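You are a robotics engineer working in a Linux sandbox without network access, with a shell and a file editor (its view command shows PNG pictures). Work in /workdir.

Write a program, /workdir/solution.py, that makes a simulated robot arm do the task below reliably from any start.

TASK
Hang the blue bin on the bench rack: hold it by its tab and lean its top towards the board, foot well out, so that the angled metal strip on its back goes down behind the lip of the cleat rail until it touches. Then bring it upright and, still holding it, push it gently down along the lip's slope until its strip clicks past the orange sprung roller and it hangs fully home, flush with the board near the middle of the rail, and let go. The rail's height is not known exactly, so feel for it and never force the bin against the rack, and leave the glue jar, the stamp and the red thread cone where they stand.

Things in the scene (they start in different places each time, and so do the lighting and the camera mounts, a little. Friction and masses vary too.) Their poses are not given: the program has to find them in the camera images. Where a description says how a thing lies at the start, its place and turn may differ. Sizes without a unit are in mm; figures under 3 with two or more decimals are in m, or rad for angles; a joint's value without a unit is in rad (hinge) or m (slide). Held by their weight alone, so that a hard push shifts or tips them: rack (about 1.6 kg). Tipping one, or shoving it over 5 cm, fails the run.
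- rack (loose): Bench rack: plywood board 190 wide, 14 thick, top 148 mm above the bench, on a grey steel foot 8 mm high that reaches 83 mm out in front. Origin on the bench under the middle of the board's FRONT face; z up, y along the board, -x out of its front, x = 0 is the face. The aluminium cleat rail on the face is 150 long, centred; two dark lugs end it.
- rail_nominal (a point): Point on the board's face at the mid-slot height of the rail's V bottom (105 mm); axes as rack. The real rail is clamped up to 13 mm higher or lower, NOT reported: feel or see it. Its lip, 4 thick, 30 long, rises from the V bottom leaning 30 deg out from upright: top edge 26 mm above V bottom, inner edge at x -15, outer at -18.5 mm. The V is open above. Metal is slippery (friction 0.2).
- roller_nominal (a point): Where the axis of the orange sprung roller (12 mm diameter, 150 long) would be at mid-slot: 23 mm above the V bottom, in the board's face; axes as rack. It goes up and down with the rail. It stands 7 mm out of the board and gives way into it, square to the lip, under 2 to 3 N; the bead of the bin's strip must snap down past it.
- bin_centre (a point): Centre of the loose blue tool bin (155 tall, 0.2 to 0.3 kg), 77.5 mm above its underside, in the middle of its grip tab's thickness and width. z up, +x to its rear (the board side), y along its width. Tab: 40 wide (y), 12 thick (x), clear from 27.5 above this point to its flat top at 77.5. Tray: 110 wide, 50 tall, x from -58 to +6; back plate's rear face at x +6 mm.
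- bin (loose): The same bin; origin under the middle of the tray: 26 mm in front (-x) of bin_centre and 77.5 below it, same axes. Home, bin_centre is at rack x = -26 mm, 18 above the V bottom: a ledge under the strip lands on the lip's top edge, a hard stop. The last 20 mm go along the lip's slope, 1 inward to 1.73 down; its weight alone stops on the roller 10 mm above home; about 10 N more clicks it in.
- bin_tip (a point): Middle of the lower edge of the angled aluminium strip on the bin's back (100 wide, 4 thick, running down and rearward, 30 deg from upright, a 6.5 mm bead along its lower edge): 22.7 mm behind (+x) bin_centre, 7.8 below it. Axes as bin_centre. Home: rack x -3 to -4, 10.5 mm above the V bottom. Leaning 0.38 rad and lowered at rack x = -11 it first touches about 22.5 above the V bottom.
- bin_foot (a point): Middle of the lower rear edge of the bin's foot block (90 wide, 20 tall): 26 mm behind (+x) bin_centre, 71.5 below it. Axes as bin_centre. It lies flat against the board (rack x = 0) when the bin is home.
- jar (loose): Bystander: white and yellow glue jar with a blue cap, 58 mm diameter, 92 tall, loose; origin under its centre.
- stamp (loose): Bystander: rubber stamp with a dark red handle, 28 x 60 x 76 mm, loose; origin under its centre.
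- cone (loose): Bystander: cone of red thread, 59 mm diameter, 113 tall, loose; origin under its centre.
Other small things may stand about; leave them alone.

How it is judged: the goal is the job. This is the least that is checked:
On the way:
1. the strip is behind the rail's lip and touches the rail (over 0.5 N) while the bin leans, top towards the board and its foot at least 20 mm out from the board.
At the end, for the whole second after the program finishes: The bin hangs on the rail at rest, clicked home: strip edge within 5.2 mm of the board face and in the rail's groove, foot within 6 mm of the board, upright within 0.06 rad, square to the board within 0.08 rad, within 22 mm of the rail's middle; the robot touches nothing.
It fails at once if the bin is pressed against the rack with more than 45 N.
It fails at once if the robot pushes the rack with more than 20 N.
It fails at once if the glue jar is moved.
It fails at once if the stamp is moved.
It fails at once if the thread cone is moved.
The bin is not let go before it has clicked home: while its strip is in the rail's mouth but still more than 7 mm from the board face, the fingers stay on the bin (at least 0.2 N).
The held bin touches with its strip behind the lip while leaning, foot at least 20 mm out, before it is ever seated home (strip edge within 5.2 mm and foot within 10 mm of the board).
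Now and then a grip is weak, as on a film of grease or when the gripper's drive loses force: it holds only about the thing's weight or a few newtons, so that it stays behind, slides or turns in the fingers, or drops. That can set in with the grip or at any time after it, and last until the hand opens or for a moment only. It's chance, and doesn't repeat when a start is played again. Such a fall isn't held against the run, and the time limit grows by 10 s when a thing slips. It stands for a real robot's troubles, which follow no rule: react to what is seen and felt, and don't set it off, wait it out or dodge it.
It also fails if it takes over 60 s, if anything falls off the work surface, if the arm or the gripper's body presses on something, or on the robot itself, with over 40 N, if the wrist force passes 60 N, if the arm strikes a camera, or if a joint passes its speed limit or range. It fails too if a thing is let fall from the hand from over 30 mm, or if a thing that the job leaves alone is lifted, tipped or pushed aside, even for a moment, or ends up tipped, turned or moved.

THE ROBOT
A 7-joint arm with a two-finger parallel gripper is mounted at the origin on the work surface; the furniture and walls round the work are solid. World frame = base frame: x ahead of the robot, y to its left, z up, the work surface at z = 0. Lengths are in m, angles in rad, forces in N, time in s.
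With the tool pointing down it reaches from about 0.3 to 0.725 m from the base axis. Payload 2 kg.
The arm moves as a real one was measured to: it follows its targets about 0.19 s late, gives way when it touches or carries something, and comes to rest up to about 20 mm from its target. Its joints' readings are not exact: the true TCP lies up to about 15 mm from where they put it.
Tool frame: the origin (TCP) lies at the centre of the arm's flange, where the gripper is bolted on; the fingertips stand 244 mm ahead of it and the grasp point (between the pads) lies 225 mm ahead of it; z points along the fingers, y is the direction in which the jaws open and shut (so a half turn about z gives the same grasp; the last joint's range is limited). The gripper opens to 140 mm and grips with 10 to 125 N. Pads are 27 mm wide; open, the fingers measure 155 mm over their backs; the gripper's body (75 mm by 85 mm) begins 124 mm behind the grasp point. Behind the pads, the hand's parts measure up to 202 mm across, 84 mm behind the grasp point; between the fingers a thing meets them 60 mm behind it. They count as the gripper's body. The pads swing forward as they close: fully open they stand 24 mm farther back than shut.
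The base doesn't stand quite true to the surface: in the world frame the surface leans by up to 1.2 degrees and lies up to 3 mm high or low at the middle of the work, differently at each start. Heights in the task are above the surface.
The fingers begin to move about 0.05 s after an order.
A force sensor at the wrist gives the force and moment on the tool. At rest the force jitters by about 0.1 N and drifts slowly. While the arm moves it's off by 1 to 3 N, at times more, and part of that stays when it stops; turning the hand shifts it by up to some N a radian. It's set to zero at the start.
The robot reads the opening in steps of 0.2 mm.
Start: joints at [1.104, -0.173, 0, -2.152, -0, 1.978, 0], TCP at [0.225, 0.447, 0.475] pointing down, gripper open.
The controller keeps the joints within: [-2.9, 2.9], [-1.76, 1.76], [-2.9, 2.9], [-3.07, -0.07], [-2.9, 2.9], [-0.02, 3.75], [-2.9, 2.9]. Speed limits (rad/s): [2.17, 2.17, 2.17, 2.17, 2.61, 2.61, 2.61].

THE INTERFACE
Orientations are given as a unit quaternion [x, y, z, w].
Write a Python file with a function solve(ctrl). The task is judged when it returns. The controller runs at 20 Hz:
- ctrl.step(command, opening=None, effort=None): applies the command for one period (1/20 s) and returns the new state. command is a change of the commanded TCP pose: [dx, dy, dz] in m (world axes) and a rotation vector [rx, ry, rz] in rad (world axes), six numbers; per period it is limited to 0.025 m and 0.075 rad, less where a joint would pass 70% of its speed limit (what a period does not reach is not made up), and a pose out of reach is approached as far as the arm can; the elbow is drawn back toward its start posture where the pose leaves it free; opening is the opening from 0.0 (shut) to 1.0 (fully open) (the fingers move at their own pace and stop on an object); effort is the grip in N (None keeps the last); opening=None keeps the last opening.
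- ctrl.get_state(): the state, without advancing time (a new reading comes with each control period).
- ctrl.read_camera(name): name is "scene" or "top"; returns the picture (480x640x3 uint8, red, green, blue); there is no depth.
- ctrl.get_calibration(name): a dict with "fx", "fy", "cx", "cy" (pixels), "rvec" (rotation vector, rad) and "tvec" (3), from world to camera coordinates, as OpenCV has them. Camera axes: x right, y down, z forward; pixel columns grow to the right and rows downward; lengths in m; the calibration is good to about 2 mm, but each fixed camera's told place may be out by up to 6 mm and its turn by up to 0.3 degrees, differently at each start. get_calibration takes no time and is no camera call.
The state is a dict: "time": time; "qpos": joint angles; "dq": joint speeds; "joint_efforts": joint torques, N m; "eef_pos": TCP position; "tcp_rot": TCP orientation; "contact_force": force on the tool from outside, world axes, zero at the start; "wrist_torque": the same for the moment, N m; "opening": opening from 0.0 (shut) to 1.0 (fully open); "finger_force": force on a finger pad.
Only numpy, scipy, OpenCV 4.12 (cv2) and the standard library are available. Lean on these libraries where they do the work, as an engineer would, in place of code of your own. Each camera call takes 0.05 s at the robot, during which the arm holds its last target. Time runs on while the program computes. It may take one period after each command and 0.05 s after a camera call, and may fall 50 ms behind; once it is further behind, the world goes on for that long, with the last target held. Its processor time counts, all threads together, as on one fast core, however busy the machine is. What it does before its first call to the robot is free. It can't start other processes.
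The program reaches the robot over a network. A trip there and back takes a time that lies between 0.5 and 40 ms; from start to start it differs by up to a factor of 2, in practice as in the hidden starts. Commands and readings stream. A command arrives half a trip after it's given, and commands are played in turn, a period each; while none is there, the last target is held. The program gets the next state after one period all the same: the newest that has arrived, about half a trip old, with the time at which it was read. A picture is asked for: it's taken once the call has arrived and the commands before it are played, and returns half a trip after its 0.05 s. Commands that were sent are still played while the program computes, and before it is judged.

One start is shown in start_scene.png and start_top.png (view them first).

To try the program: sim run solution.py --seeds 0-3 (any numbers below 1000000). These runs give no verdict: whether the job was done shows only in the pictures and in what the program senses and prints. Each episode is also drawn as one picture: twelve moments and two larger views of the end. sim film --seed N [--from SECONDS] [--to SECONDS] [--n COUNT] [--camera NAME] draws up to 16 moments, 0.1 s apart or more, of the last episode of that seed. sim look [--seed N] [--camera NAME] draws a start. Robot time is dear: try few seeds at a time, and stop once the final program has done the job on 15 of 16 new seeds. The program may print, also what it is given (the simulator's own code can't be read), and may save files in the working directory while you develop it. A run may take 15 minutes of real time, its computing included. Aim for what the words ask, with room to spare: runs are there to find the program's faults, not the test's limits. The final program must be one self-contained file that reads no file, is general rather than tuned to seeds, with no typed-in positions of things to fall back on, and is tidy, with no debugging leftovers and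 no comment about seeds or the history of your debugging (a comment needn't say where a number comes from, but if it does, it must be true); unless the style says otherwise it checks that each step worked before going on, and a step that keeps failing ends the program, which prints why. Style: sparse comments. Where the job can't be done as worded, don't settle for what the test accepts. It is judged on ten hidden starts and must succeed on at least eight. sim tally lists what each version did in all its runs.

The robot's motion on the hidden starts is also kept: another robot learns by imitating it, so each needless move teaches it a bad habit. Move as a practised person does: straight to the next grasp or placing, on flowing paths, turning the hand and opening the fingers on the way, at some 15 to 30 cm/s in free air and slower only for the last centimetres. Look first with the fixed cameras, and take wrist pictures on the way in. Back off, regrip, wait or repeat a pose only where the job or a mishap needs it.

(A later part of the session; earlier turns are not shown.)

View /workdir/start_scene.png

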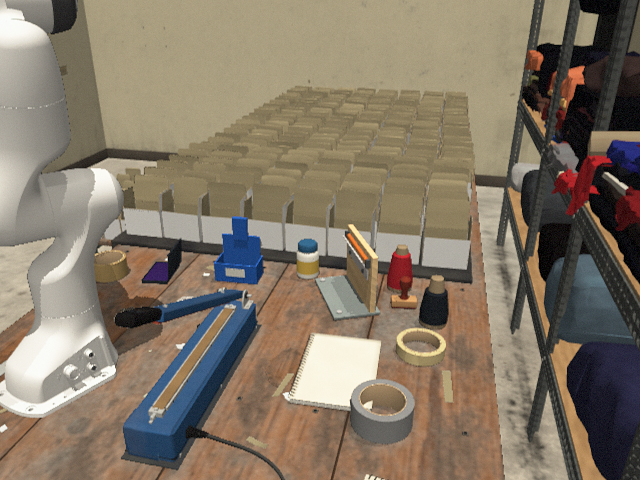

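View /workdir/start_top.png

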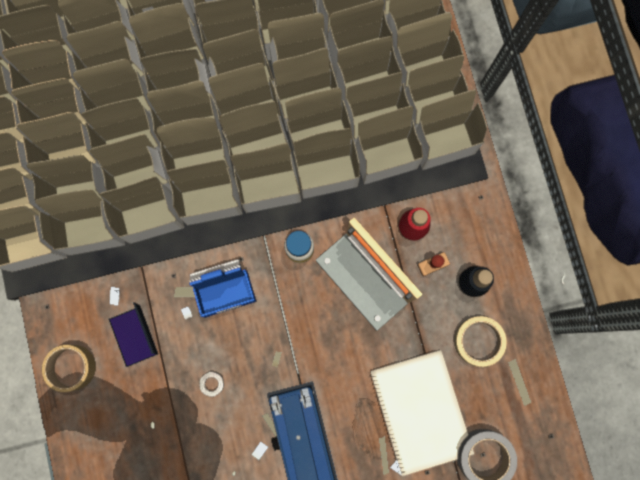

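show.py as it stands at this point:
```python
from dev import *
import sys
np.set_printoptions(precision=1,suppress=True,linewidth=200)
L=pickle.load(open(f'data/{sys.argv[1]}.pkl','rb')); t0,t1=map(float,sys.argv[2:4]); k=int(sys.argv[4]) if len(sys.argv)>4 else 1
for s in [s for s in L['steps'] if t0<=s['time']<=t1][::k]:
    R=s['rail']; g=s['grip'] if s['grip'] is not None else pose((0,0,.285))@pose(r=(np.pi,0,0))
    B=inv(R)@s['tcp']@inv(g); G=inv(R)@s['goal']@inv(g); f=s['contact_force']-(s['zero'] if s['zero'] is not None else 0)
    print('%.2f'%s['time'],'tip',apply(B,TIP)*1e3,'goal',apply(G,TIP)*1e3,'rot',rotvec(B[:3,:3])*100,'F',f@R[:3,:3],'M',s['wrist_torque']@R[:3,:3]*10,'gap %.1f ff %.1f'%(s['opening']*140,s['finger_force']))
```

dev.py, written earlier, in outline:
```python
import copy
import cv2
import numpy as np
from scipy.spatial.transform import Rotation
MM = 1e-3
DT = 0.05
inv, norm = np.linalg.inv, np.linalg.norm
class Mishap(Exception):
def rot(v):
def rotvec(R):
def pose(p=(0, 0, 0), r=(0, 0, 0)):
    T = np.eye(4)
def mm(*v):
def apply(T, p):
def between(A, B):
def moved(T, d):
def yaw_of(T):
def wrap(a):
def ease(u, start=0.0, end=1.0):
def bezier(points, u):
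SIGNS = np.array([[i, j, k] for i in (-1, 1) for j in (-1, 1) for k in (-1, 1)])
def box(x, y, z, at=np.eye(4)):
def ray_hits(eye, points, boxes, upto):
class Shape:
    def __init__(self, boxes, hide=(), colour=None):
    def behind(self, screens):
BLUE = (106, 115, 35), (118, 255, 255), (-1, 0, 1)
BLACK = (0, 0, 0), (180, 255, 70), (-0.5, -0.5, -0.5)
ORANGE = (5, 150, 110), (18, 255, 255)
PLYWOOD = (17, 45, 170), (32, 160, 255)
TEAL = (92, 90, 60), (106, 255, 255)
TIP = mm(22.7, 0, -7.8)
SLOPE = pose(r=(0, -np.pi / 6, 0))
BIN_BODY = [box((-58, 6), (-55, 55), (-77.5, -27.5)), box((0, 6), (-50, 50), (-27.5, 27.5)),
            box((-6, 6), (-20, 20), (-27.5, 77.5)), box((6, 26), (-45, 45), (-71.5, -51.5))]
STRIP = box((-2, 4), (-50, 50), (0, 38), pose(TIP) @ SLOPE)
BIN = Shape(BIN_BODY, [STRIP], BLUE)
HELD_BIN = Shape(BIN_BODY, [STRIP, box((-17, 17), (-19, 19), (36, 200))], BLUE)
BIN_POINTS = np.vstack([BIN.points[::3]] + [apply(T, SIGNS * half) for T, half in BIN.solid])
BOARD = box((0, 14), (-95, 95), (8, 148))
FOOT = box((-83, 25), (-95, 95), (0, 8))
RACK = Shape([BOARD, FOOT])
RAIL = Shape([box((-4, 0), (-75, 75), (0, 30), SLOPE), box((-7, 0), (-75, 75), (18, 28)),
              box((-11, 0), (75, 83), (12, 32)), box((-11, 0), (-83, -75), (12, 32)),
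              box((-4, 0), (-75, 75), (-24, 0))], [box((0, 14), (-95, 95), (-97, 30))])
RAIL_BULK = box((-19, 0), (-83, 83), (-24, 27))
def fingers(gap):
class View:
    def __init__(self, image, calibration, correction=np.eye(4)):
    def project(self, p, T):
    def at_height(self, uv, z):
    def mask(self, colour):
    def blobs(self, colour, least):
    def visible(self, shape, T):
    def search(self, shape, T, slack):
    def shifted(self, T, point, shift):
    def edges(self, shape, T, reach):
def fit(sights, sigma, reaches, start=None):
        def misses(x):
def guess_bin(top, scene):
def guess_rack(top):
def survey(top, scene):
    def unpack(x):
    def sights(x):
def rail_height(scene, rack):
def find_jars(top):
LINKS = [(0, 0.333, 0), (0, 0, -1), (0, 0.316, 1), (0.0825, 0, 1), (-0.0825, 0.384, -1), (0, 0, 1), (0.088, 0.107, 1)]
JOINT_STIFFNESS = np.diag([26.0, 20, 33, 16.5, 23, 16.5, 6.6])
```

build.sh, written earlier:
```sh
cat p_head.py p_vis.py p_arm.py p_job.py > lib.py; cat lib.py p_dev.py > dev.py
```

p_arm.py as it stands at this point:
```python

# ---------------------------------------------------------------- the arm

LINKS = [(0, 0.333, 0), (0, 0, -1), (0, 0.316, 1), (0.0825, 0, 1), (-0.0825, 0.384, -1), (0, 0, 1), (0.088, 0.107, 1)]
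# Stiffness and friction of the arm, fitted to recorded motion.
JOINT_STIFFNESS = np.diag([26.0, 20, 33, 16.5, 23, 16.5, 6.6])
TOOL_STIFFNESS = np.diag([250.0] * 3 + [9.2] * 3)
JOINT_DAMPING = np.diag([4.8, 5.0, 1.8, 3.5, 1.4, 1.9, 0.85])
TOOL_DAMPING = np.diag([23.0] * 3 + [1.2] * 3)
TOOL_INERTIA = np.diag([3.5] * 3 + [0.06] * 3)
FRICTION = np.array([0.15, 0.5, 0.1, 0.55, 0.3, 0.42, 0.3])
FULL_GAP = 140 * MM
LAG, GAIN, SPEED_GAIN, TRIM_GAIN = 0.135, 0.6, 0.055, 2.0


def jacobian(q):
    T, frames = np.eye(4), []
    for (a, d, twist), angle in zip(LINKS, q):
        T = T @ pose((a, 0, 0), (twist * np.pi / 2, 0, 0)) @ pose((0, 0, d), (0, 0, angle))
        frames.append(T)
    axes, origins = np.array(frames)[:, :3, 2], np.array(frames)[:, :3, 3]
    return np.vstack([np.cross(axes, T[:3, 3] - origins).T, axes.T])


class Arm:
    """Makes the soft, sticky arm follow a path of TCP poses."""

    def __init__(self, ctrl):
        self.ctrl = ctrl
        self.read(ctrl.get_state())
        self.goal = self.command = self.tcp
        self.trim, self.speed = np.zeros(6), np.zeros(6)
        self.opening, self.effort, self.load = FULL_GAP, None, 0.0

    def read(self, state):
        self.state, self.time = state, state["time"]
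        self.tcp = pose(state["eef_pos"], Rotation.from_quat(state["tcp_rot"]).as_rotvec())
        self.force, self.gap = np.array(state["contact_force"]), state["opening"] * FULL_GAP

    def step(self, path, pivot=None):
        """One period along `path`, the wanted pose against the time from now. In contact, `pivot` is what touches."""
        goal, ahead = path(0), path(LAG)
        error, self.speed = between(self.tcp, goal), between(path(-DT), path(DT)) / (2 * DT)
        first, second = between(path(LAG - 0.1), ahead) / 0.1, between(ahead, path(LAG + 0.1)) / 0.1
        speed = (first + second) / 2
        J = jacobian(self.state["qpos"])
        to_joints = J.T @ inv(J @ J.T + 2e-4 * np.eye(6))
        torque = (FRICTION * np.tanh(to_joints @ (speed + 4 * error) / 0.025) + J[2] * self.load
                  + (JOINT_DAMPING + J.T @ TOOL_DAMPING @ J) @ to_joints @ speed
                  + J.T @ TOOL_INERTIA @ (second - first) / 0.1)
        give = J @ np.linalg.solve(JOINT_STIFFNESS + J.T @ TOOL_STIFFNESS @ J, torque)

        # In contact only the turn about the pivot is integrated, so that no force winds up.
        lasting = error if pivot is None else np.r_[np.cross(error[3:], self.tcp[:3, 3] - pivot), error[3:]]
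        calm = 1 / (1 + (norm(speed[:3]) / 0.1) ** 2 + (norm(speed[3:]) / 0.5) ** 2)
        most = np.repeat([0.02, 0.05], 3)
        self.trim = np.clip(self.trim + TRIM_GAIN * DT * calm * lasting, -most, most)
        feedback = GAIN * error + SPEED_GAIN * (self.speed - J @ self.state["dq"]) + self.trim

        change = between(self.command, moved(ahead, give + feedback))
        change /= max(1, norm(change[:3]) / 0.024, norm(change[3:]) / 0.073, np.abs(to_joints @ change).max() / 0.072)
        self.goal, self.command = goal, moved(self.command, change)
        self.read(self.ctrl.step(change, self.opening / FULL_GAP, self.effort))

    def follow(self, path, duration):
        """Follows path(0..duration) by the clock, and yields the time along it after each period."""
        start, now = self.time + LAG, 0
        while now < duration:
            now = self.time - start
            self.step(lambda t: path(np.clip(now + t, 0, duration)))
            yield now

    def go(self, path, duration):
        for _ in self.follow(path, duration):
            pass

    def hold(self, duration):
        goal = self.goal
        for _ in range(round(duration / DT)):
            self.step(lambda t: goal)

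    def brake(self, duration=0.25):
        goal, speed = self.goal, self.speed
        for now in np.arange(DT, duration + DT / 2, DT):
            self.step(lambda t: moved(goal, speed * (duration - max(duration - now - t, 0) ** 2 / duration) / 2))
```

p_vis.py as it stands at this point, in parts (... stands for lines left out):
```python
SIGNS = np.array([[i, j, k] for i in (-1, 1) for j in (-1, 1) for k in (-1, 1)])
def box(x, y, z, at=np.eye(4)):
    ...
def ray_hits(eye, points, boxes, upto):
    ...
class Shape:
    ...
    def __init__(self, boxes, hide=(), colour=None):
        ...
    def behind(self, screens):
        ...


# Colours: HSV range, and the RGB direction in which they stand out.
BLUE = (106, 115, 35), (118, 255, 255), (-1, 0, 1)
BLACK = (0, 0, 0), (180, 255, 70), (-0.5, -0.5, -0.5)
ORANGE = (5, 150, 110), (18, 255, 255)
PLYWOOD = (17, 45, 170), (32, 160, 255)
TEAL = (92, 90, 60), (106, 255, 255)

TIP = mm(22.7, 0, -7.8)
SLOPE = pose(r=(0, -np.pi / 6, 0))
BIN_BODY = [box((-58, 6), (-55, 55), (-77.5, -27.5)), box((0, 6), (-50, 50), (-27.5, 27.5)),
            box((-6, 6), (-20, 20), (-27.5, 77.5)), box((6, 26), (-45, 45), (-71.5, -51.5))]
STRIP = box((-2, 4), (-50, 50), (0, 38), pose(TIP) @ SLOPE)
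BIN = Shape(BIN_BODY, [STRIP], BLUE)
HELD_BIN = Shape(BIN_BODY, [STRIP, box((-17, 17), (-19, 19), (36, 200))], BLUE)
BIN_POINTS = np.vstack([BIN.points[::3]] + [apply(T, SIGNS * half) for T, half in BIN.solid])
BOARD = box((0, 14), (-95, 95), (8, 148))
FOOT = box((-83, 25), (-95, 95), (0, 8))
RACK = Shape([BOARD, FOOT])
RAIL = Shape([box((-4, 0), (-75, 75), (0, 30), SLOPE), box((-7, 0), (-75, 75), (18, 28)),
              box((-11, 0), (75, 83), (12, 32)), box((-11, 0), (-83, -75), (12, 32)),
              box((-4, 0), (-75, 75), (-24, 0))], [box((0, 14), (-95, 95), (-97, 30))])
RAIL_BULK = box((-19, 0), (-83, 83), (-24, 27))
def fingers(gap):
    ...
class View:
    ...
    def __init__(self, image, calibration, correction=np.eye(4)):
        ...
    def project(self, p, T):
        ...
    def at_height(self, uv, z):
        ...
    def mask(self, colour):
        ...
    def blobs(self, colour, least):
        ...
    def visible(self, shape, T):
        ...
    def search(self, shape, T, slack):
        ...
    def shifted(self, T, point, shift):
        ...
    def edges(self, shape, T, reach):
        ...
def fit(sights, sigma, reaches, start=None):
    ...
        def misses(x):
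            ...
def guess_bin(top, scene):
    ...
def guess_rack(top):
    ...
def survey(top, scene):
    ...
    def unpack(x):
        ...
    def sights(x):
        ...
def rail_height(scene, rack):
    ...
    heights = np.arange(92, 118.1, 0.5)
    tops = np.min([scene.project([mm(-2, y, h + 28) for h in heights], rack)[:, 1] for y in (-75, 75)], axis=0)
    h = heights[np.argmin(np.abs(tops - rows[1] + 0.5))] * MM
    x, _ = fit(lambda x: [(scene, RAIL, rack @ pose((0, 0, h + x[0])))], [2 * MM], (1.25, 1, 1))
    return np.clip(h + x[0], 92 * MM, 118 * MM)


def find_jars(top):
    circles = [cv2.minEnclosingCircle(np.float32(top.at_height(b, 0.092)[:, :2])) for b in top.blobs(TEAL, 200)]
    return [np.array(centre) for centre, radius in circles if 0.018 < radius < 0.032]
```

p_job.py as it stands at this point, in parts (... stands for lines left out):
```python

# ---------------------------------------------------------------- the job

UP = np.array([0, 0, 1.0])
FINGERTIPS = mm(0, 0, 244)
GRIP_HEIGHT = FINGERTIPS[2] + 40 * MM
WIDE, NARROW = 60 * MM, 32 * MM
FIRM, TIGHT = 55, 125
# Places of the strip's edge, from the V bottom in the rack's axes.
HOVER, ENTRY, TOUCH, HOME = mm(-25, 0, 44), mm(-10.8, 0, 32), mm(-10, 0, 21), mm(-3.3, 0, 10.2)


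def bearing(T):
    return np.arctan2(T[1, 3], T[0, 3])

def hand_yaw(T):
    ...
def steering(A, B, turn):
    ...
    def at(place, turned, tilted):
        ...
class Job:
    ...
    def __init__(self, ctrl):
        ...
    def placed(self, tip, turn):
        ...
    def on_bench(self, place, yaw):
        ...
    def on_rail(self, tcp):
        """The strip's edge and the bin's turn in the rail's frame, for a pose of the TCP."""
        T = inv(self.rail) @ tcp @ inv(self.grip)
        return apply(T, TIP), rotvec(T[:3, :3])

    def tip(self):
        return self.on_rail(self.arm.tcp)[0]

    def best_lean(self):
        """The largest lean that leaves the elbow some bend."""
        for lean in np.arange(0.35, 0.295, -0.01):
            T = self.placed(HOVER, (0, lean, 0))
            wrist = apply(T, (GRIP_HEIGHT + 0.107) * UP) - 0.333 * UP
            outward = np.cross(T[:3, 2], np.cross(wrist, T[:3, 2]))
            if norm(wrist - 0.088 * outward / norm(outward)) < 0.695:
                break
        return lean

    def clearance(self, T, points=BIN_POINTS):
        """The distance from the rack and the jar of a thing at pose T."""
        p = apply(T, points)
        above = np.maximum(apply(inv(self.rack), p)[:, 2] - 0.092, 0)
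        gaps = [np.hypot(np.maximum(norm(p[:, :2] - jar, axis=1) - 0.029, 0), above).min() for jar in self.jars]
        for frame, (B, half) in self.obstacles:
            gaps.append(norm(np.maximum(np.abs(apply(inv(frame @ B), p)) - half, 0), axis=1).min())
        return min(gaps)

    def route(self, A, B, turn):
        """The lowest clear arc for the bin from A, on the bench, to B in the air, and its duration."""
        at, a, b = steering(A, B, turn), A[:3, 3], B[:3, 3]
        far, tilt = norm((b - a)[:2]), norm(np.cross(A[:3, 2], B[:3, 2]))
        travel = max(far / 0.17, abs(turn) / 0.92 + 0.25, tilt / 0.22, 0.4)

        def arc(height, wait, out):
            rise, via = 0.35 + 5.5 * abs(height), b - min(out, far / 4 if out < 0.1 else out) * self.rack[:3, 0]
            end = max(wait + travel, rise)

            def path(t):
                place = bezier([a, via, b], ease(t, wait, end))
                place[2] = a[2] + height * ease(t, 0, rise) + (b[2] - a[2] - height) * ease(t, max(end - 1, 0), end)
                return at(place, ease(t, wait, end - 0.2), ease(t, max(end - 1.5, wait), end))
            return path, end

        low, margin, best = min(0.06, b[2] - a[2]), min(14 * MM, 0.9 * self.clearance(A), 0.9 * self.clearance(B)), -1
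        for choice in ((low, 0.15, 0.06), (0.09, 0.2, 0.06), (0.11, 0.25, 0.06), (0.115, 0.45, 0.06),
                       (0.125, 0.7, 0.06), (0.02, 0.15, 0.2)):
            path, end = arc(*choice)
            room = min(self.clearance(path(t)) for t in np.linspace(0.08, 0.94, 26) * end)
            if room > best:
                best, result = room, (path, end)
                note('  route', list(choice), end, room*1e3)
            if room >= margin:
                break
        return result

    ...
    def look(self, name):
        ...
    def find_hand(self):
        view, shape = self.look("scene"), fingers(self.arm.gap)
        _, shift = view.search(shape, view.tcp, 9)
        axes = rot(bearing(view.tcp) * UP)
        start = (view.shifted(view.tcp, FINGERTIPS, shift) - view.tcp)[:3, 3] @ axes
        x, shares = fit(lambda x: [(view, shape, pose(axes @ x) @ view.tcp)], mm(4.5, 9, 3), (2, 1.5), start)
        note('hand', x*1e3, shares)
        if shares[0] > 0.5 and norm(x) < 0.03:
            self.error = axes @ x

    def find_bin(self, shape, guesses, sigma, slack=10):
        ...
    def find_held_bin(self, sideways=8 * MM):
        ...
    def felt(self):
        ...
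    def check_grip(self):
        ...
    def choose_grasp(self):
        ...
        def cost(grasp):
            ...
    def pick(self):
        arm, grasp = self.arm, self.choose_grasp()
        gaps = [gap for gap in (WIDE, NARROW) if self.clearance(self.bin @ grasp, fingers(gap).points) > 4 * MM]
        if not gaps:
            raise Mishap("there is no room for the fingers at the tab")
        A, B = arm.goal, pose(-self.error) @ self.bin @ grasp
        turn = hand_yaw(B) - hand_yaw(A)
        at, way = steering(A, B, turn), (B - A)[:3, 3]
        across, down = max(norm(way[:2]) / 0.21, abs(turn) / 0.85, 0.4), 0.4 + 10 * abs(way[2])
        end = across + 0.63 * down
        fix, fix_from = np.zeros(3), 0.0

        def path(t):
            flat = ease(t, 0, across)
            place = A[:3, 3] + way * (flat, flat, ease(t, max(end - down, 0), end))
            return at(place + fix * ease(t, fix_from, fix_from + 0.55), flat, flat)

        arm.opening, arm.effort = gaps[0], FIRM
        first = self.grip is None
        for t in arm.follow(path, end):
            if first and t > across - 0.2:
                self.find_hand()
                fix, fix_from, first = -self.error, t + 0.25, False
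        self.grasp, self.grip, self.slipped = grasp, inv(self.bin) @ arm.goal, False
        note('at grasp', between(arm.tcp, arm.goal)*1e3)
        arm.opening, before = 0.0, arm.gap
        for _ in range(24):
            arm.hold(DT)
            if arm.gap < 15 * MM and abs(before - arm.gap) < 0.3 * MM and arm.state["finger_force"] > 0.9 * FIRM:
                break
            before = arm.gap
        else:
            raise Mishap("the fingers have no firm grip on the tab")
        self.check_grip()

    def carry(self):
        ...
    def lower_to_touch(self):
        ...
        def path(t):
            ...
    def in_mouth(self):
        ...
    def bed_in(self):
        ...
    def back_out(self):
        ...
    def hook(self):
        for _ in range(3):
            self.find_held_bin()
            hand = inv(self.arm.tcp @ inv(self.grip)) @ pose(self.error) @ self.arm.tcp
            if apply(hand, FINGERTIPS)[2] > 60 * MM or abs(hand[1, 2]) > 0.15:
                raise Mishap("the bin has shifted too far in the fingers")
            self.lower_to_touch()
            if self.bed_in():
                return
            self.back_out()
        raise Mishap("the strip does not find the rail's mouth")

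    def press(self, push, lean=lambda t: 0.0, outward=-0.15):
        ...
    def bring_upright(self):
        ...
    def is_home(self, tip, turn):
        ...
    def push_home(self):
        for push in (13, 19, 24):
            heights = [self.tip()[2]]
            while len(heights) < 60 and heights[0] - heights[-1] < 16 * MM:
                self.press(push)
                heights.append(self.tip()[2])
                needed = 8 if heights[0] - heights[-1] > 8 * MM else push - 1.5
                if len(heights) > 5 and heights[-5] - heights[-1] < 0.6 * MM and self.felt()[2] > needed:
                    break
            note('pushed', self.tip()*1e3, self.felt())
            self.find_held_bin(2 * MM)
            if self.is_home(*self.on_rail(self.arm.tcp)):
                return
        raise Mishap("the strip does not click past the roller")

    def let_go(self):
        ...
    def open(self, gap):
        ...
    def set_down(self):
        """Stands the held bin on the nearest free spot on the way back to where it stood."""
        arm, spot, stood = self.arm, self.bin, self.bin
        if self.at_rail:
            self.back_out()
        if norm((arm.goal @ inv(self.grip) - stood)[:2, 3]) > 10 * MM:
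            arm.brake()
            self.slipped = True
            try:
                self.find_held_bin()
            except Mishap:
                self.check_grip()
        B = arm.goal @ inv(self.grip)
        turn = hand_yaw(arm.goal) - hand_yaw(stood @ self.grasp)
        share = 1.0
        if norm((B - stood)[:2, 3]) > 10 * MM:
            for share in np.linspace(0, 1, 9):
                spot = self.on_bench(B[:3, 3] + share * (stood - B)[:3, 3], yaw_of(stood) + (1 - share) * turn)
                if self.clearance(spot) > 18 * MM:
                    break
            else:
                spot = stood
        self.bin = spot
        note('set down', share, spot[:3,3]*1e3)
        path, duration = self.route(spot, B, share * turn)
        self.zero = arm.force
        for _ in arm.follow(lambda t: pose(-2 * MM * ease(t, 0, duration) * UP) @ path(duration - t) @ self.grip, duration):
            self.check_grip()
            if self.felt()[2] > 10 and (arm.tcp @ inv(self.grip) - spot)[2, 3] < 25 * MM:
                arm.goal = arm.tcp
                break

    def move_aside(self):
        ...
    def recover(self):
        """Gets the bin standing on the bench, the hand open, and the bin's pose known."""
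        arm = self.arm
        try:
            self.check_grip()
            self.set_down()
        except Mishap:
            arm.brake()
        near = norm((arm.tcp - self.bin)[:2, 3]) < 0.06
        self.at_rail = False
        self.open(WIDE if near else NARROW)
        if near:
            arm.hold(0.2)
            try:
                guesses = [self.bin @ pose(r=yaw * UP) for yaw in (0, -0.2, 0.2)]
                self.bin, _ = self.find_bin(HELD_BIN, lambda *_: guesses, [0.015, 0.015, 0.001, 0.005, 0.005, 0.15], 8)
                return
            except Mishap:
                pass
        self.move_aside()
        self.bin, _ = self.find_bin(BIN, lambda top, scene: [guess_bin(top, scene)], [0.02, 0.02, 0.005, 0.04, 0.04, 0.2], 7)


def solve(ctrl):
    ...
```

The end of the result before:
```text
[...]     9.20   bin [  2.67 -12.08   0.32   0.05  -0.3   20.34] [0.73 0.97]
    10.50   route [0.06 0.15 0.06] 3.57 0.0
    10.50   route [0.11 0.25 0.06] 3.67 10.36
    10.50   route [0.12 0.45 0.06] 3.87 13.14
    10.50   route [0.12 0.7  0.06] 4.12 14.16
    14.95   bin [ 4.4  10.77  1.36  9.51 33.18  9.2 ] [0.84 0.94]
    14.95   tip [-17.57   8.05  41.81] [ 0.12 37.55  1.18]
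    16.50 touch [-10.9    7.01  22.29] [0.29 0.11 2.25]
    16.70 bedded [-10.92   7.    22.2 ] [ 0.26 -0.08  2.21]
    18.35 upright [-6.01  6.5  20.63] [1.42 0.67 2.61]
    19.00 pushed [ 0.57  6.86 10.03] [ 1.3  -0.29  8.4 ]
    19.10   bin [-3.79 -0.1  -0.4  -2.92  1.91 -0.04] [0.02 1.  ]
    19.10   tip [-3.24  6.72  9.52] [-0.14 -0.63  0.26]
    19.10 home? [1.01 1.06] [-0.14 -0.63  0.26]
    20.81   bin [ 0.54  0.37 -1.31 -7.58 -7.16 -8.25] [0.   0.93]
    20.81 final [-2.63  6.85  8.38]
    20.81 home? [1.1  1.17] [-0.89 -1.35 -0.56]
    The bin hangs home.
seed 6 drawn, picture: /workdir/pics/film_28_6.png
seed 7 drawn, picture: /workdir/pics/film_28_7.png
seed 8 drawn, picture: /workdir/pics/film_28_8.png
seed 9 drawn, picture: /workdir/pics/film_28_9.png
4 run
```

```bash
cd /workdir; python3 show.py k4333 3.7 6.7 1 | cut -c1-150
```

View /workdir/pics/film_28_8.png

```text
3.73 tip [-309.1  182.8  -45.9] goal [-309.1  183.3  -45.3] rot [ -0.2   0.2 207. ] F [-0.2 -0.1 -0.2] M [-0.4 -0.4 -0.1] gap 60.0 ff 0.0
3.78 tip [-308.8  182.7  -45.7] goal [-309.1  183.3  -46. ] rot [ -0.3   0.2 207. ] F [-0.2 -0.4  0.2] M [-0.3 -0.6 -0.2] gap 60.0 ff 0.0
3.83 tip [-308.6  182.7  -45.5] goal [-309.1  183.3  -46. ] rot [ -0.3   0.1 206.9] F [-0.3 -0.5  0. ] M [-0.7 -0.3 -0.1] gap 60.0 ff 0.0
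3.88 tip [-288.9  175.6  -47.7] goal [-289.5  176.2  -48.5] rot [-0.2 -0.1 49.8] F [-0.1 -0.3 -0.3] M [-0.5 -0.5 -0.1] gap 60.0 ff 0.0
3.93 tip [-289.   175.8  -47.5] goal [-289.5  176.2  -48.5] rot [-0.1 -0.1 49.8] F [ 0.   0.1 -0.5] M [-0.3 -0.4 -0.1] gap 50.2 ff 0.0
3.98 tip [-289.1  176.   -47.3] goal [-289.5  176.2  -48.5] rot [-0.  -0.1 49.8] F [-0.2 -0.1 -0.5] M [-0.3 -0.4 -0.1] gap 37.6 ff 0.0
4.03 tip [-289.2  176.1  -47.1] goal [-289.5  176.2  -48.5] rot [ 0.  -0.1 49.9] F [-0.1 -0.2 -0.2] M [-0.3 -0.3 -0. ] gap 25.1 ff 0.0
4.08 tip [-289.2  176.2  -47. ] goal [-289.5  176.2  -48.5] rot [ 0.  -0.1 49.9] F [-0.4 -0.4 -0. ] M [-0.6 -0.3 -0.1] gap 12.8 ff 0.0
4.13 tip [-289.   176.4  -46.6] goal [-289.5  176.2  -48.5] rot [ 0.  -0.2 49.9] F [ 0.2  0.5 -1.4] M [ 1.4 -1.9 -0.1] gap 10.7 ff 54.7
4.18 tip [-289.   176.1  -46.7] goal [-289.5  176.2  -48.5] rot [-0.  -0.2 49.9] F [-0.5 -0.5  0.9] M [-0.6  0.3  0.2] gap 10.7 ff 55.1
4.23 tip [-289.   176.1  -46.8] goal [-289.5  176.2  -48.5] rot [-0.  -0.2 49.8] F [0.3 0.  1. ] M [-0.3 -1.   0.1] gap 10.7 ff 55.0
4.28 tip [-289.   176.2  -46.7] goal [-289.5  176.2  -48.5] rot [-0.  -0.2 49.8] F [ 0.   0.1 -1.8] M [ 0.3 -1.5 -0. ] gap 10.7 ff 54.8
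4.33 tip [-288.9  176.3  -46.4] goal [-289.5  176.2  -48.5] rot [ 0.  -0.2 49.8] F [-0.3 -0.4 -2.5] M [-1.   0.1 -0. ] gap 10.7 ff 54.7
4.38 tip [-288.1  176.9  -45.3] goal [-289.5  176.2  -48.4] rot [ 0.1 -0.4 49.8] F [-0.2 -0.2 -3.2] M [-0.5 -0.7 -0. ] gap 10.7 ff 54.7
4.43 tip [-287.4  177.5  -42.9] goal [-289.5  176.2  -47. ] rot [ 0.1 -0.6 49.9] F [-0.1  0.  -2.9] M [-0.1 -1.1 -0.1] gap 10.7 ff 54.7
4.48 tip [-287.2  177.8  -39.3] goal [-289.5  176.2  -44.1] rot [-0.  -0.5 49.9] F [ 0.1  0.1 -3.7] M [ 0.3 -0.8 -0.1] gap 10.7 ff 30.0
4.53 tip [-287.2  177.5  -34.3] goal [-289.5  176.2  -44.1] rot [-0.1 -0.4 49.9] F [-0.9 -0.2  0.5] M [ 0.5 -0.1 -0.2] gap 8.9 ff 30.0
4.58 tip [-286.7  176.7  -28.3] goal [-289.5  176.2  -44.1] rot [-0.2 -0.2 49.7] F [-0.6 -0.9  3.6] M [-2.3  1.2 -0.1] gap 8.9 ff 30.0
4.63 tip [-284.9  177.6  -24. ] goal [-289.5  176.2  -44.1] rot [ 0.3 -0.6 49.4] F [ 0.3 -0.2  5. ] M [ 1.9 -3.3 -0.3] gap 8.9 ff 124.3
4.68 tip [-284.6  178.5  -24.3] goal [-289.5  176.2  -44.1] rot [ 1.  -0.7 49.4] F [ 0.8 -0.9  5.9] M [-1.  -2.2 -0.3] gap 8.9 ff 124.3
4.73 tip [-285.8  180.   -29.6] goal [-289.5  176.2  -44.2] rot [ 1.7 -0.8 49.8] F [0.4 0.  4.8] M [ 1.2 -2.3 -0.1] gap 8.9 ff 124.3
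4.78 tip [-288.3  179.4  -38.4] goal [-289.5  176.2  -44.3] rot [ 1.6 -0.5 50.2] F [0.3 0.1 2.5] M [ 1.  -1.2  0. ] gap 8.9 ff 124.3
4.83 tip [-290.9  177.5  -46.8] goal [-289.5  176.2  -44.5] rot [ 1.  -0.1 50.5] F [ -8.2 -18.5 101. ] M [-68.5  12.7  -9.7] gap 8.9 ff 141.5
4.88 tip [-289.8  179.2  -46.2] goal [-290.9  177.5  -46.8] rot [ 0.8 -0.6 50.9] F [-0.8  1.2  7.2] M [1.9 0.1 0.1] gap 8.9 ff 125.1
4.93 tip [-290.4  179.1  -46.9] goal [-290.9  177.5  -46.8] rot [ 0.6 -0.5 51. ] F [0.2 0.4 4.8] M [-0.1 -2.   0.2] gap 18.7 ff 0.0
4.98 tip [-293.2  179.4  -48.5] goal [-290.9  177.5  -46.8] rot [ 1.1  0.3 50.2] F [-0.2  0.5  3.8] M [ 1.2  0.1 -0.5] gap 31.2 ff 0.0
5.03 tip [-294.9  177.6  -50.6] goal [-290.9  177.5  -46.8] rot [ 1.   0.8 49.8] F [-0.4  0.1  4. ] M [-0.6 -0.5 -0.1] gap 43.8 ff 0.0
5.08 tip [-295.6  175.3  -52.3] goal [-290.9  177.5  -46.8] rot [ 0.8  1.1 49.8] F [-0.3 -0.7  3.2] M [-1.4 -0.2 -0.1] gap 56.1 ff 0.0
5.13 tip [-295.6  173.9  -53. ] goal [-290.9  177.5  -46.8] rot [ 0.6  1.2 50.1] F [-0.3 -0.7  2.7] M [-1.5 -0.3  0.1] gap 60.0 ff 0.0
5.18 tip [-295.   173.7  -52.8] goal [-290.9  177.5  -46.8] rot [ 0.6  1.1 50.3] F [-0.1 -0.6  3.6] M [-0.7 -0.7  0. ] gap 60.0 ff 0.0
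5.23 tip [-294.7  173.8  -52.5] goal [-290.9  177.5  -46.8] rot [ 0.6  1.  50.3] F [-0.2 -0.5  3.5] M [-0.8 -0.8 -0.1] gap 60.0 ff 0.0
5.28 tip [-294.5  174.1  -52.2] goal [-290.9  177.5  -46.8] rot [ 0.5  0.9 50.4] F [-0.2 -0.4  3.9] M [-0.5 -0.8 -0. ] gap 60.0 ff 0.0
5.43 tip [-294.3  174.8  -51.6] goal [-290.9  177.5  -46.8] rot [ 0.4  0.7 50.5] F [-0.6 -0.2  3.9] M [-0.4 -0.6 -0. ] gap 60.0 ff 0.0
5.48 tip [-294.2  174.8  -51.5] goal [-290.9  177.5  -46.8] rot [ 0.4  0.6 50.5] F [-0.4 -0.3  4. ] M [-0.5 -0.6 -0.1] gap 60.0 ff 0.0
5.53 tip [-294.   174.9  -51.3] goal [-290.9  177.5  -46.8] rot [ 0.4  0.6 50.5] F [-0.6 -0.4  3.9] M [-0.6 -0.6 -0.1] gap 60.0 ff 0.0
5.58 tip [-293.7  175.3  -50.9] goal [-290.9  177.6  -46.8] rot [ 0.4  0.5 50.7] F [ 0.  -0.4  3.9] M [-0.7 -0.6 -0.1] gap 60.0 ff 0.0
5.63 tip [-293.2  175.9  -50.4] goal [-290.9  177.7  -46.8] rot [ 0.5  0.4 51. ] F [-0.3  0.1  4.1] M [-0.6 -0.6 -0. ] gap 60.0 ff 0.0
5.68 tip [-292.6  176.8  -49.8] goal [-290.9  178.   -46.8] rot [ 0.5  0.2 51.4] F [-0.3 -0.3  4.3] M [-0.6 -0.6  0.1] gap 60.0 ff 0.0
5.73 tip [-291.8  177.8  -49.5] goal [-290.8  178.5  -46.8] rot [ 0.5  0.1 51.8] F [-0.5 -0.3  4.2] M [-0.6 -0.6 -0.1] gap 60.0 ff 0.0
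5.78 tip [-291.2  178.6  -49.4] goal [-290.7  178.9  -46.9] rot [ 0.4 -0.  51.9] F [-0.6 -0.6  4.1] M [-0.5 -0.5 -0.2] gap 60.0 ff 0.0
5.83 tip [-290.7  179.2  -49.7] goal [-290.7  179.4  -46.9] rot [ 0.3 -0.1 52. ] F [-0.3 -0.5  3.9] M [-0.3 -0.6 -0.2] gap 60.0 ff 0.0
5.88 tip [-290.4  179.6  -50.1] goal [-290.6  179.7  -47. ] rot [ 0.1 -0.1 52.1] F [-0.2  0.   3.6] M [-0.2 -0.6 -0.1] gap 60.0 ff 0.0
5.93 tip [-290.3  179.7  -50.5] goal [-290.6  180.   -47.1] rot [-0.  -0.1 52.1] F [-0.1  0.   3.8] M [-0.2 -0.6 -0. ] gap 60.0 ff 0.0
5.98 tip [-290.4  179.7  -50.7] goal [-290.5  180.   -47.3] rot [-0.1 -0.1 52.2] F [-0.6 -0.2  3.2] M [-0.8 -0.2 -0. ] gap 60.0 ff 0.0
6.03 tip [-290.3  179.8  -50.6] goal [-290.5  180.   -47.6] rot [-0.1 -0.1 52.2] F [-0.7  0.1  3.7] M [ 0.1 -0.5 -0.1] gap 60.0 ff 0.0
6.08 tip [-290.1  179.7  -50.5] goal [-290.5  180.   -47.8] rot [-0.1 -0.2 52.2] F [-0.4 -0.1  3.9] M [-0.2 -0.5  0. ] gap 60.0 ff 0.0
6.13 tip [-290.   179.6  -50.5] goal [-290.5  180.   -47.9] rot [-0.1 -0.2 52.1] F [-0.6 -0.2  3.9] M [-0.5 -0.4 -0. ] gap 60.0 ff 0.0
6.18 tip [-290.   179.5  -50.5] goal [-290.5  180.   -48.1] rot [-0.1 -0.1 52. ] F [-0.4 -0.2  3.8] M [-0.3 -0.5 -0. ] gap 60.0 ff 0.0
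6.23 tip [-290.   179.6  -50.4] goal [-290.5  180.   -48.1] rot [-0.  -0.1 51.9] F [-0.4  0.   3.8] M [-0.2 -0.5 -0. ] gap 60.0 ff 0.0
6.28 tip [-290.   179.9  -50.4] goal [-290.5  180.2  -48.1] rot [-0.  -0.1 52. ] F [-0.4 -0.1  4.1] M [-0.4 -0.4 -0. ] gap 60.0 ff 0.0
6.33 tip [-290.   179.9  -50.4] goal [-290.5  180.2  -48.1] rot [ 0.  -0.1 52.1] F [-0.5 -0.   3.6] M [-0.3 -0.5  0. ] gap 50.2 ff 0.0
6.38 tip [-289.9  180.   -50.3] goal [-290.5  180.2  -48.1] rot [-0.  -0.1 52.1] F [-0.6 -0.1  3.7] M [-0.4 -0.4  0. ] gap 37.6 ff 0.0
6.43 tip [-289.8  180.   -50.2] goal [-290.5  180.2  -48.1] rot [-0.  -0.2 52.1] F [-0.5 -0.3  3.8] M [-0.5 -0.5 -0. ] gap 25.1 ff 0.0
6.48 tip [-289.8  180.1  -50.1] goal [-290.5  180.2  -48.1] rot [-0.  -0.2 52.1] F [-0.4 -0.3  3.7] M [-0.4 -0.6 -0.1] gap 12.8 ff 0.0
6.53 tip [-289.6  180.6  -49.4] goal [-290.5  180.2  -48.1] rot [ 0.1 -0.2 52. ] F [ 0.  -0.   2.1] M [ 0.3 -1.3 -0.2] gap 10.7 ff 54.7
6.58 tip [-289.8  180.6  -49.4] goal [-290.5  180.2  -48.1] rot [ 0.1 -0.2 52. ] F [-0.4 -0.3  1.2] M [ 0.  -0.8 -0.1] gap 10.7 ff 54.7
6.63 tip [-290.1  180.2  -49.5] goal [-290.5  180.2  -48.1] rot [ 0.  -0.1 51.9] F [-0.2 -0.4  1.4] M [-0.3 -0.5 -0.1] gap 10.7 ff 54.7
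6.68 tip [-290.2  180.   -49.5] goal [-290.5  180.2  -48.1] rot [-0.1 -0.  52. ] F [-0.7 -0.6  1.2] M [-1.1  0.1 -0. ] gap 10.7 ff 54.7
```

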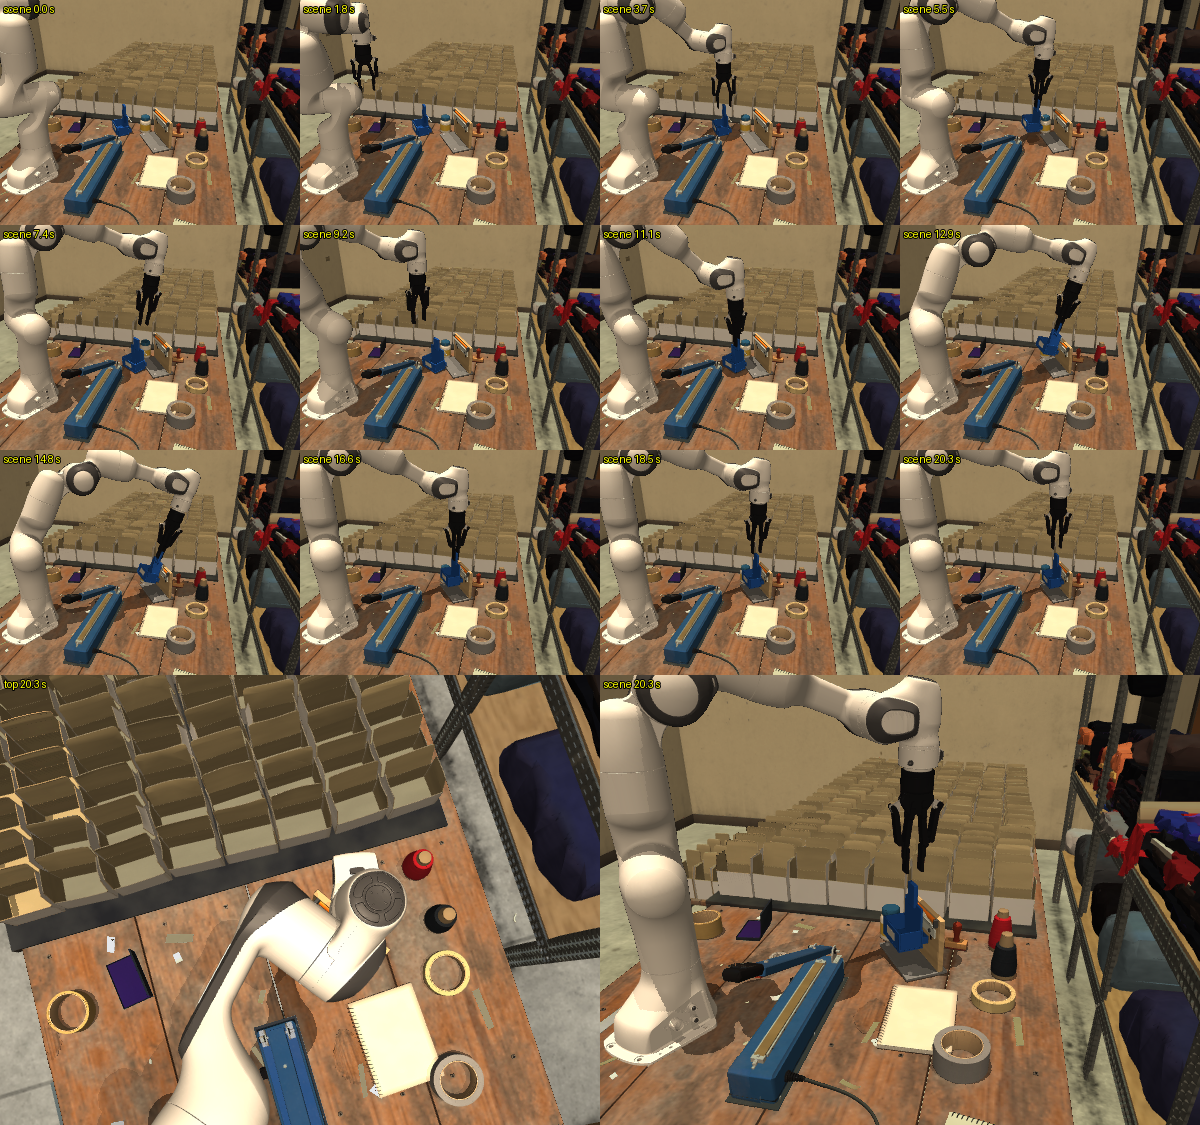

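```bash
cd /workdir; python3 - <<'E'
s=open('p_arm.py').read()
a=s.index("    def brake")
s=s[:a]+'''    def brake(self, duration=0.2):
        """Comes to rest along the last path."""
        path = self.path
        for now in np.arange(DT, LAG + duration + DT, DT):
            self.step(lambda t: path(min(now + t, LAG) + (1 - np.clip(1 - (now + t - LAG) / duration, 0, 1) ** 2)
                                     * duration / 2))
'''
s=s.replace("self.trim, self.speed = np.zeros(6), np.zeros(6)","self.trim, self.path = np.zeros(6), None").replace("error, self.speed = between(self.tcp, goal), between(path(-DT), path(DT)) / (2 * DT)","error, present = between(self.tcp, goal), between(path(-DT), path(DT)) / (2 * DT)").replace("(self.speed - J","(present - J").replace("self.goal, self.command = goal, moved","self.path, self.goal, self.command = path, goal, moved")
s=s.replace("self.step(lambda t: path(np.clip(now + t, 0, duration)))","self.step(lambda t, now=now: path(np.clip(now + t, 0, duration)))").replace("self.step(lambda t: path(min(now + t, LAG) + (1 - np.clip(1 - (now + t - LAG) / duration, 0, 1) ** 2)\n                                     * duration / 2))","self.step(lambda t, now=now: path(slowed(now + t)))")
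s=s.replace("        path = self.path\n","        path = self.path\n\n        def slowed(t):\n            return min(t, LAG) + (1 - np.clip(1 - (t - LAG) / duration, 0, 1) ** 2) * duration / 2\n\n")
open('p_arm.py','w').write(s)

s=open('p_vis.py').read()
s=s.replace("TEAL = (92, 90, 60), (106, 255, 255)","TEAL = (92, 90, 60), (108, 255, 255)")
a=s.index("def find_jars")
s=s[:a]+'''def find_jars(top):
    """Places of the round blue caps."""
    jars = []
    for blob in top.blobs(TEAL, 200):
        centre, radius = cv2.minEnclosingCircle(np.float32(top.at_height(blob, 0.092)[:, :2]))
        if 0.018 < radius < 0.032 and len(blob) > 2.2 * cv2.minEnclosingCircle(np.float32(blob))[1] ** 2:
            jars.append(np.array(centre))
    return jars

'''
open('p_vis.py','w').write(s)

s=open('p_job.py').read()
s=s.replace("axis=1) - 0.029, 0)","axis=1) - JAR_RADIUS, 0)").replace("FIRM, TIGHT = 55, 125","FIRM, TIGHT = 55, 125\nJAR_RADIUS = (29 + 7) * MM  # with room for the arm's sideways error")
s=s.replace('''        for choice in ((low, 0.15, 0.06), (0.09, 0.2, 0.06), (0.11, 0.25, 0.06), (0.115, 0.45, 0.06),
                       (0.125, 0.7, 0.06), (0.02, 0.15, 0.2)):
''','''        choices = [(low, 0.15, 0.06), (0.09, 0.2, 0.06), (0.11, 0.25, 0.06), (0.115, 0.45, 0.06), (0.125, 0.7, 0.06),
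                   (0.02, 0.15, 0.2)]
        for choice in choices if self.jars or far < 0.02 else choices[4:5]:
''')
s=s.replace('''        view, shape = self.look("scene"), fingers(self.arm.gap)
''','''        view = self.look("scene")
        to_hand = inv(pose(self.error) @ view.tcp) @ self.bin
        shape = fingers(self.arm.gap).behind([(to_hand @ B, half) for B, half in BIN_BODY])
''')
s=s.replace("first = self.grip is None","unseen, old = norm(way[:2]) > 0.05, self.error").replace("if first and t > across - 0.2:","if unseen and t > across - 0.2:").replace("fix, fix_from, first = -self.error, t + 0.25, False","fix, fix_from, unseen = old - self.error, t + 0.25, False")
s=s.replace('''        if norm((arm.goal @ inv(self.grip) - stood)[:2, 3]) > 10 * MM:
            arm.brake()
            self.slipped = True
''','''        arm.brake()
        self.check_grip()
        if norm((arm.goal @ inv(self.grip) - stood)[:3, 3]) > 45 * MM:
            self.slipped = True
''')
s=s.replace("[0.015, 0.015, 0.001, 0.005, 0.005, 0.15], 8)\n","[0.015, 0.015, 0.001, 0.005, 0.005, 0.15], 8)\n                self.find_hand()\n")
s=s.replace('''        for push in (13, 19, 24):''','''        for push in (13, 18, 22):''').replace('''            if self.is_home(*self.on_rail(self.arm.tcp)):
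                return
''','''            if self.is_home(*self.on_rail(self.arm.tcp)):
                return
            if apply(self.hand_on_bin(), FINGERTIPS)[2] < 18 * MM:
                break
''').replace("hand = inv(self.arm.tcp @ inv(self.grip)) @ pose(self.error) @ self.arm.tcp","hand = self.hand_on_bin()").replace('''    def best_lean''','''    def hand_on_bin(self):
        """The hand's true pose in the held bin's frame."""
        return self.grip @ inv(self.arm.tcp) @ pose(self.error) @ self.arm.tcp

    def best_lean''')
open('p_job.py','w').write(s)
E
sh build.sh; rm pics/look_*; for s in $(seq 100 159); do sim look --seed $s --camera top >/dev/null; done
cat > t11.py <<'E'
from dev import *
import glob
cal=pickle.load(open('data/s0.pkl','rb'))['top'][1]
for f in sorted(glob.glob('pics/look_*'),key=lambda f:int(f[10:-4])):
    v=View(cv2.imread(f)[...,::-1].copy(),cal)
    try: R=guess_rack(v); r=(R[:2,3]*1e3).round(),round(yaw_of(R),2)
    except Mishap as e: r=e
    bs=[b for b in v.blobs(BLUE,600) if .09<max(cv2.minAreaRect(np.float32(v.at_height(b,.05)[:,:2]))[1])<.16]
    J=find_jars(v); jh=[v.hsv[tuple(v.project(np.r_[j,.092],np.eye(4)).astype(int)[::-1])] for j in J]
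    print(f[5:],*r,[(len(b),*(v.at_height(b.mean(0),.05)[0,:2]*1e3).round().tolist(),np.percentile(v.hsv[b[:,1],b[:,0],0],[10,50]).tolist()) for b in bs],[(apply(inv(R),np.r_[j,0])[:2]*1e3).round() for j in J],*jh, v.hsv[tuple(v.project(mm(7,0,148),R).astype(int)[::-1])])
E
python3 t11.py
```

```text
look_17.png [ 494. -320.] -1.18 [(1500, 455.0, -36.0, [109.0, 111.0]), (2623, 152.0, -198.0, [107.0, 109.0])] [array([-162.,   71.])] [104 119 171] [ 27  53 250]
look_18.png [ 493. -330.] -0.87 [(2053, 439.0, -65.0, [109.0, 110.0])] [array([-119.,  135.])] [103 143 173] [ 22  73 248]
look_19.png [ 484. -380.] -0.99 [(2080, 472.0, -89.0, [110.0, 111.0])] [array([-90., 129.])] [104 132 159] [ 21  60 252]
look_20.png [ 464. -330.] -0.69 [(2128, 437.0, -12.0, [107.0, 109.0])] [array([-88., 190.])] [103 146 183] [ 25  58 250]
look_21.png [ 434. -310.] -1.11 [(1766, 441.0, -81.0, [109.0, 109.0])] [array([-50., 159.])] [103 145 162] [ 23  72 249]
look_22.png [ 509. -427.] -0.73 [(2171, 439.0, -25.0, [106.0, 109.0])] [array([-160.,  235.])] [103 145 186] [ 26  57 251]
look_23.png [ 460. -335.] -0.95 [(1683, 411.0, -90.0, [109.0, 109.0])] [array([-108.,  156.])] [103 145  95] [ 20  81 239]
look_24.png [ 491. -279.] -0.74 [(2251, 451.0, -22.0, [109.0, 110.0])] [array([-105.,  140.])] [104 145 156] [ 27  69 236]
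look_25.png [ 481. -327.] -1.01 [(2278, 442.0, -68.0, [108.0, 109.0])] [array([-111.,  106.])] [103 146 150] [ 21  83 240]
look_26.png [ 485. -388.] -1.01 [(1757, 436.0, -64.0, [109.0, 110.0])] [array([-97., 122.])] [103 146 162] [ 20  84 242]
look_27.png [ 512. -357.] -0.92 [(2148, 427.0, -87.0, [109.0, 109.0])] [array([-112.,  113.])] [102 141 132] [ 21  84 243]
look_28.png [ 496. -443.] -0.8 [(2102, 450.0, -110.0, [109.0, 110.0])] [array([-169.,  199.])] [102 137 128] [ 21  88 247]
look_29.png [ 457. -340.] -0.89 [(1751, 417.0, -14.0, [109.0, 110.0])] [array([-103.,  146.])] [103 142 140] [ 20  83 242]
look_30.png [ 509. -388.] -0.86 [(1465, 476.0, -6.0, [109.0, 110.0])] [array([-170.,  197.])] [104 139 167] [ 22  75 241]
look_31.png [ 488. -345.] -0.78 [(2108, 448.0, -127.0, [107.0, 109.0])] [array([-224.,  246.])] [103 145 178] [ 26  63 240]
look_32.png [ 518. -364.] -0.7 [(1861, 417.0, -78.0, [107.0, 107.0])] [array([-69., 131.])] [104 149 173] [ 24  68 242]
look_33.png [ 477. -328.] -0.65 [(1715, 444.0, 12.0, [109.0, 110.0])] [array([-67., 169.])] [103 128 171] [ 27  57 247]
look_34.png [ 504. -363.] -1.01 [(1977, 451.0, -11.0, [110.0, 110.0])] [array([-168.,  155.])] [103 143 144] [ 20  88 238]
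look_35.png [ 497. -364.] -0.89 [(1602, 442.0, 25.0, [110.0, 111.0])] [array([-145.,  162.])] [104 147 144] [ 24  69 236]
look_36.png [ 433. -204.] -0.75 [(2272, 449.0, 7.0, [107.0, 109.0])] [array([93., 31.])] [104 146 182] [ 18  78 240]
look_37.png [ 515. -286.] -0.8 [(2301, 442.0, 20.0, [108.0, 109.0])] [array([-139.,  101.])] [104 146 190] [ 25  60 248]
look_38.png [ 472. -352.] -0.84 [(1666, 436.0, 17.0, [111.0, 111.0])] [array([-154.,  164.])] [104 131 140] [ 21  65 250]
look_39.png [ 497. -343.] -1.05 [(1613, 452.0, 19.0, [109.0, 110.0])] [array([-140.,  125.])] [104 121 139] [ 18  86 238]
look_40.png [ 512. -312.] -1.1 [(1762, 443.0, -59.0, [109.0, 110.0])] [array([-144.,   99.])] [102 138 151] [ 19  86 238]
look_41.png [ 474. -435.] -1.09 [(1854, 416.0, 28.0, [109.0, 109.0])] [array([-247.,  158.])] [103 140 173] [ 25  61 252]
look_42.png [ 500. -347.] -1.1 [(1792, 473.0, -76.0, [110.0, 110.0])] [array([-140.,  119.])] [103 123 153] [ 29  66 239]
look_43.png [ 507. -353.] -0.6 [(2176, 459.0, -56.0, [109.0, 110.0])] [array([-93., 184.])] [103 145 148] [ 24  68 246]
look_44.png [ 436. -206.] -0.65 [(1662, 448.0, 42.0, [110.0, 111.0])] [array([ 95., -20.])] [104 133 136] [ 18  88 227]
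look_45.png [ 512. -286.] -0.93 [(1797, 447.0, 52.0, [109.0, 110.0])] [array([-114.,  132.])] [104 145 155] [ 23  59 253]
look_46.png [ 391. -239.] -0.69 [(1879, 452.0, -12.0, [109.0, 110.0])] [array([ 37., 166.])] [104 144 142] [ 20  89 237]
look_47.png [ 492. -321.] -0.93 [(2188, 448.0, -14.0, [109.0, 110.0])] [array([-131.,  162.])] [104 149 163] [ 28  51 243]
look_48.png [ 528. -368.] -1.13 [(1546, 502.0, -24.0, [109.0, 110.0])] [array([-182.,  109.])] [103 144 149] [ 21  89 236]
look_49.png [ 429. -207.] -0.71 [(1770, 454.0, 23.0, [109.0, 109.0])] [array([ 26., 154.])] [103 141 139] [ 20  86 244]
look_50.png [ 515. -393.] -0.83 [(2151, 446.0, -74.0, [111.0, 111.0])] [array([-110.,  122.])] [104 129 142] [ 26  63 241]
look_51.png [ 497. -365.] -0.72 [(2172, 448.0, -58.0, [109.0, 109.0])] [array([-95., 132.])] [102 141 155] [ 21  88 243]
look_52.png [ 525. -398.] -0.63 [(1540, 484.0, -59.0, [110.0, 111.0])] [array([-106.,  215.])] [102 121 139] [ 17  99 232]
look_53.png [ 474. -297.] -1.01 [(1578, 450.0, 57.0, [109.0, 110.0])] [array([-103.,  157.])] [104 143 166] [ 18  80 233]
look_54.png [ 496. -356.] -0.81 [(2293, 458.0, -5.0, [108.0, 109.0])] [array([-119.,  167.])] [103 145 157] [ 32  49 239]
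look_55.png [ 467. -317.] -0.64 [(2147, 441.0, -69.0, [110.0, 110.0])] [array([-35., 147.])] [105 119 148] [ 18  82 232]
look_56.png [ 458. -290.] -1.18 [(1638, 405.0, -57.0, [109.0, 111.0])] [array([-109.,  109.])] [104 132 155] [ 23  65 250]
look_57.png [ 507. -371.] -1.02 [(1878, 436.0, -97.0, [110.0, 110.0])] [array([-149.,  157.])] [103 145 132] [ 19  80 233]
look_58.png [ 464. -367.] -1.12 [(2182, 427.0, -77.0, [109.0, 109.0])] [array([-91., 125.])] [102 138 133] [ 23  88 243]
look_59.png [ 467. -337.] -0.63 [(1855, 420.0, -100.0, [109.0, 110.0])] [array([-31., 161.])] [103 126 164] [ 23  62 249]
look_60.png [ 484. -291.] -0.6 [(2031, 462.0, -64.0, [110.0, 111.0])] [array([-37., 161.])] [104 129 138] [ 20  85 239]
look_61.png [ 513. -362.] -1.12 [(2116, 465.0, -60.0, [108.0, 110.0])] [array([-156.,   82.])] [104 127 169] [ 31  46 245]
look_62.png [ 495. -357.] -1.1 [(2011, 469.0, -127.0, [109.0, 110.0])] [array([-302.,  199.])] [103 147 142] [ 17  95 213]
look_63.png [ 483. -347.] -0.97 [(1999, 428.0, -65.0, [110.0, 112.0])] [array([-112.,  150.])] [104 127 137] [ 19  83 236]
look_64.png [ 489. -368.] -0.92 [(1739, 441.0, -140.0, [109.0, 110.0])] [array([-254.,  191.])] [103 143 144] [ 22  82 245]
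look_65.png [ 505. -369.] -0.8 [(1600, 449.0, -76.0, [109.0, 110.0])] [array([-129.,  189.])] [103 143 168] [ 25  53 254]
look_66.png [ 482. -303.] -0.78 [(1584, 432.0, -65.0, [109.0, 109.0])] [array([-85., 158.])] [103 145 156] [ 19  84 237]
look_67.png [ 475. -326.] -1.0 [(2228, 432.0, -44.0, [109.0, 110.0])] [array([-70., 131.])] [104 148 172] [ 30  45 242]
look_68.png [ 509. -380.] -0.79 [(1791, 418.0, -170.0, [111.0, 112.0])] [array([-164.,  194.])] [105 105  97] [ 18  81 237]
look_69.png [ 482. -382.] -0.9 [(1623, 460.0, 34.0, [108.0, 109.0])] [array([-178.,  219.])] [102 142 165] [ 30  47 248]
look_70.png [ 463. -310.] -0.69 [(1981, 417.0, -92.0, [111.0, 111.0])] [array([-79., 196.])] [104 130 131] [ 23  73 244]
look_71.png [ 506. -331.] -1.1 [(2025, 419.0, -93.0, [110.0, 110.0])] [array([-113.,  102.])] [103 144 142] [ 21  76 246]
look_72.png [ 470. -302.] -0.84 [(1596, 454.0, -19.0, [108.0, 109.0])] [array([-61., 134.])] [104 146 150] [ 27  77 222]
look_73.png [ 470. -337.] -1.15 [(2026, 463.0, -66.0, [110.0, 110.0])] [array([-156.,  110.])] [103 138 144] [ 20  83 247]
look_74.png [ 476. -303.] -0.78 [(2300, 443.0, 19.0, [110.0, 111.0])] [array([-99., 175.])] [104 150 155] [ 23  71 242]
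look_75.png [ 406. -213.] -0.73 [(1870, 441.0, -3.0, [110.0, 111.0]), (724, 136.0, -227.0, [107.0, 108.0])] [array([ 31., 164.])] [105 123 158] [ 22  73 249]
look_76.png [ 492. -364.] -1.0 [(2112, 431.0, -12.0, [108.0, 109.0])] [array([-110.,   96.])] [103 141 165] [ 23  73 250]
```

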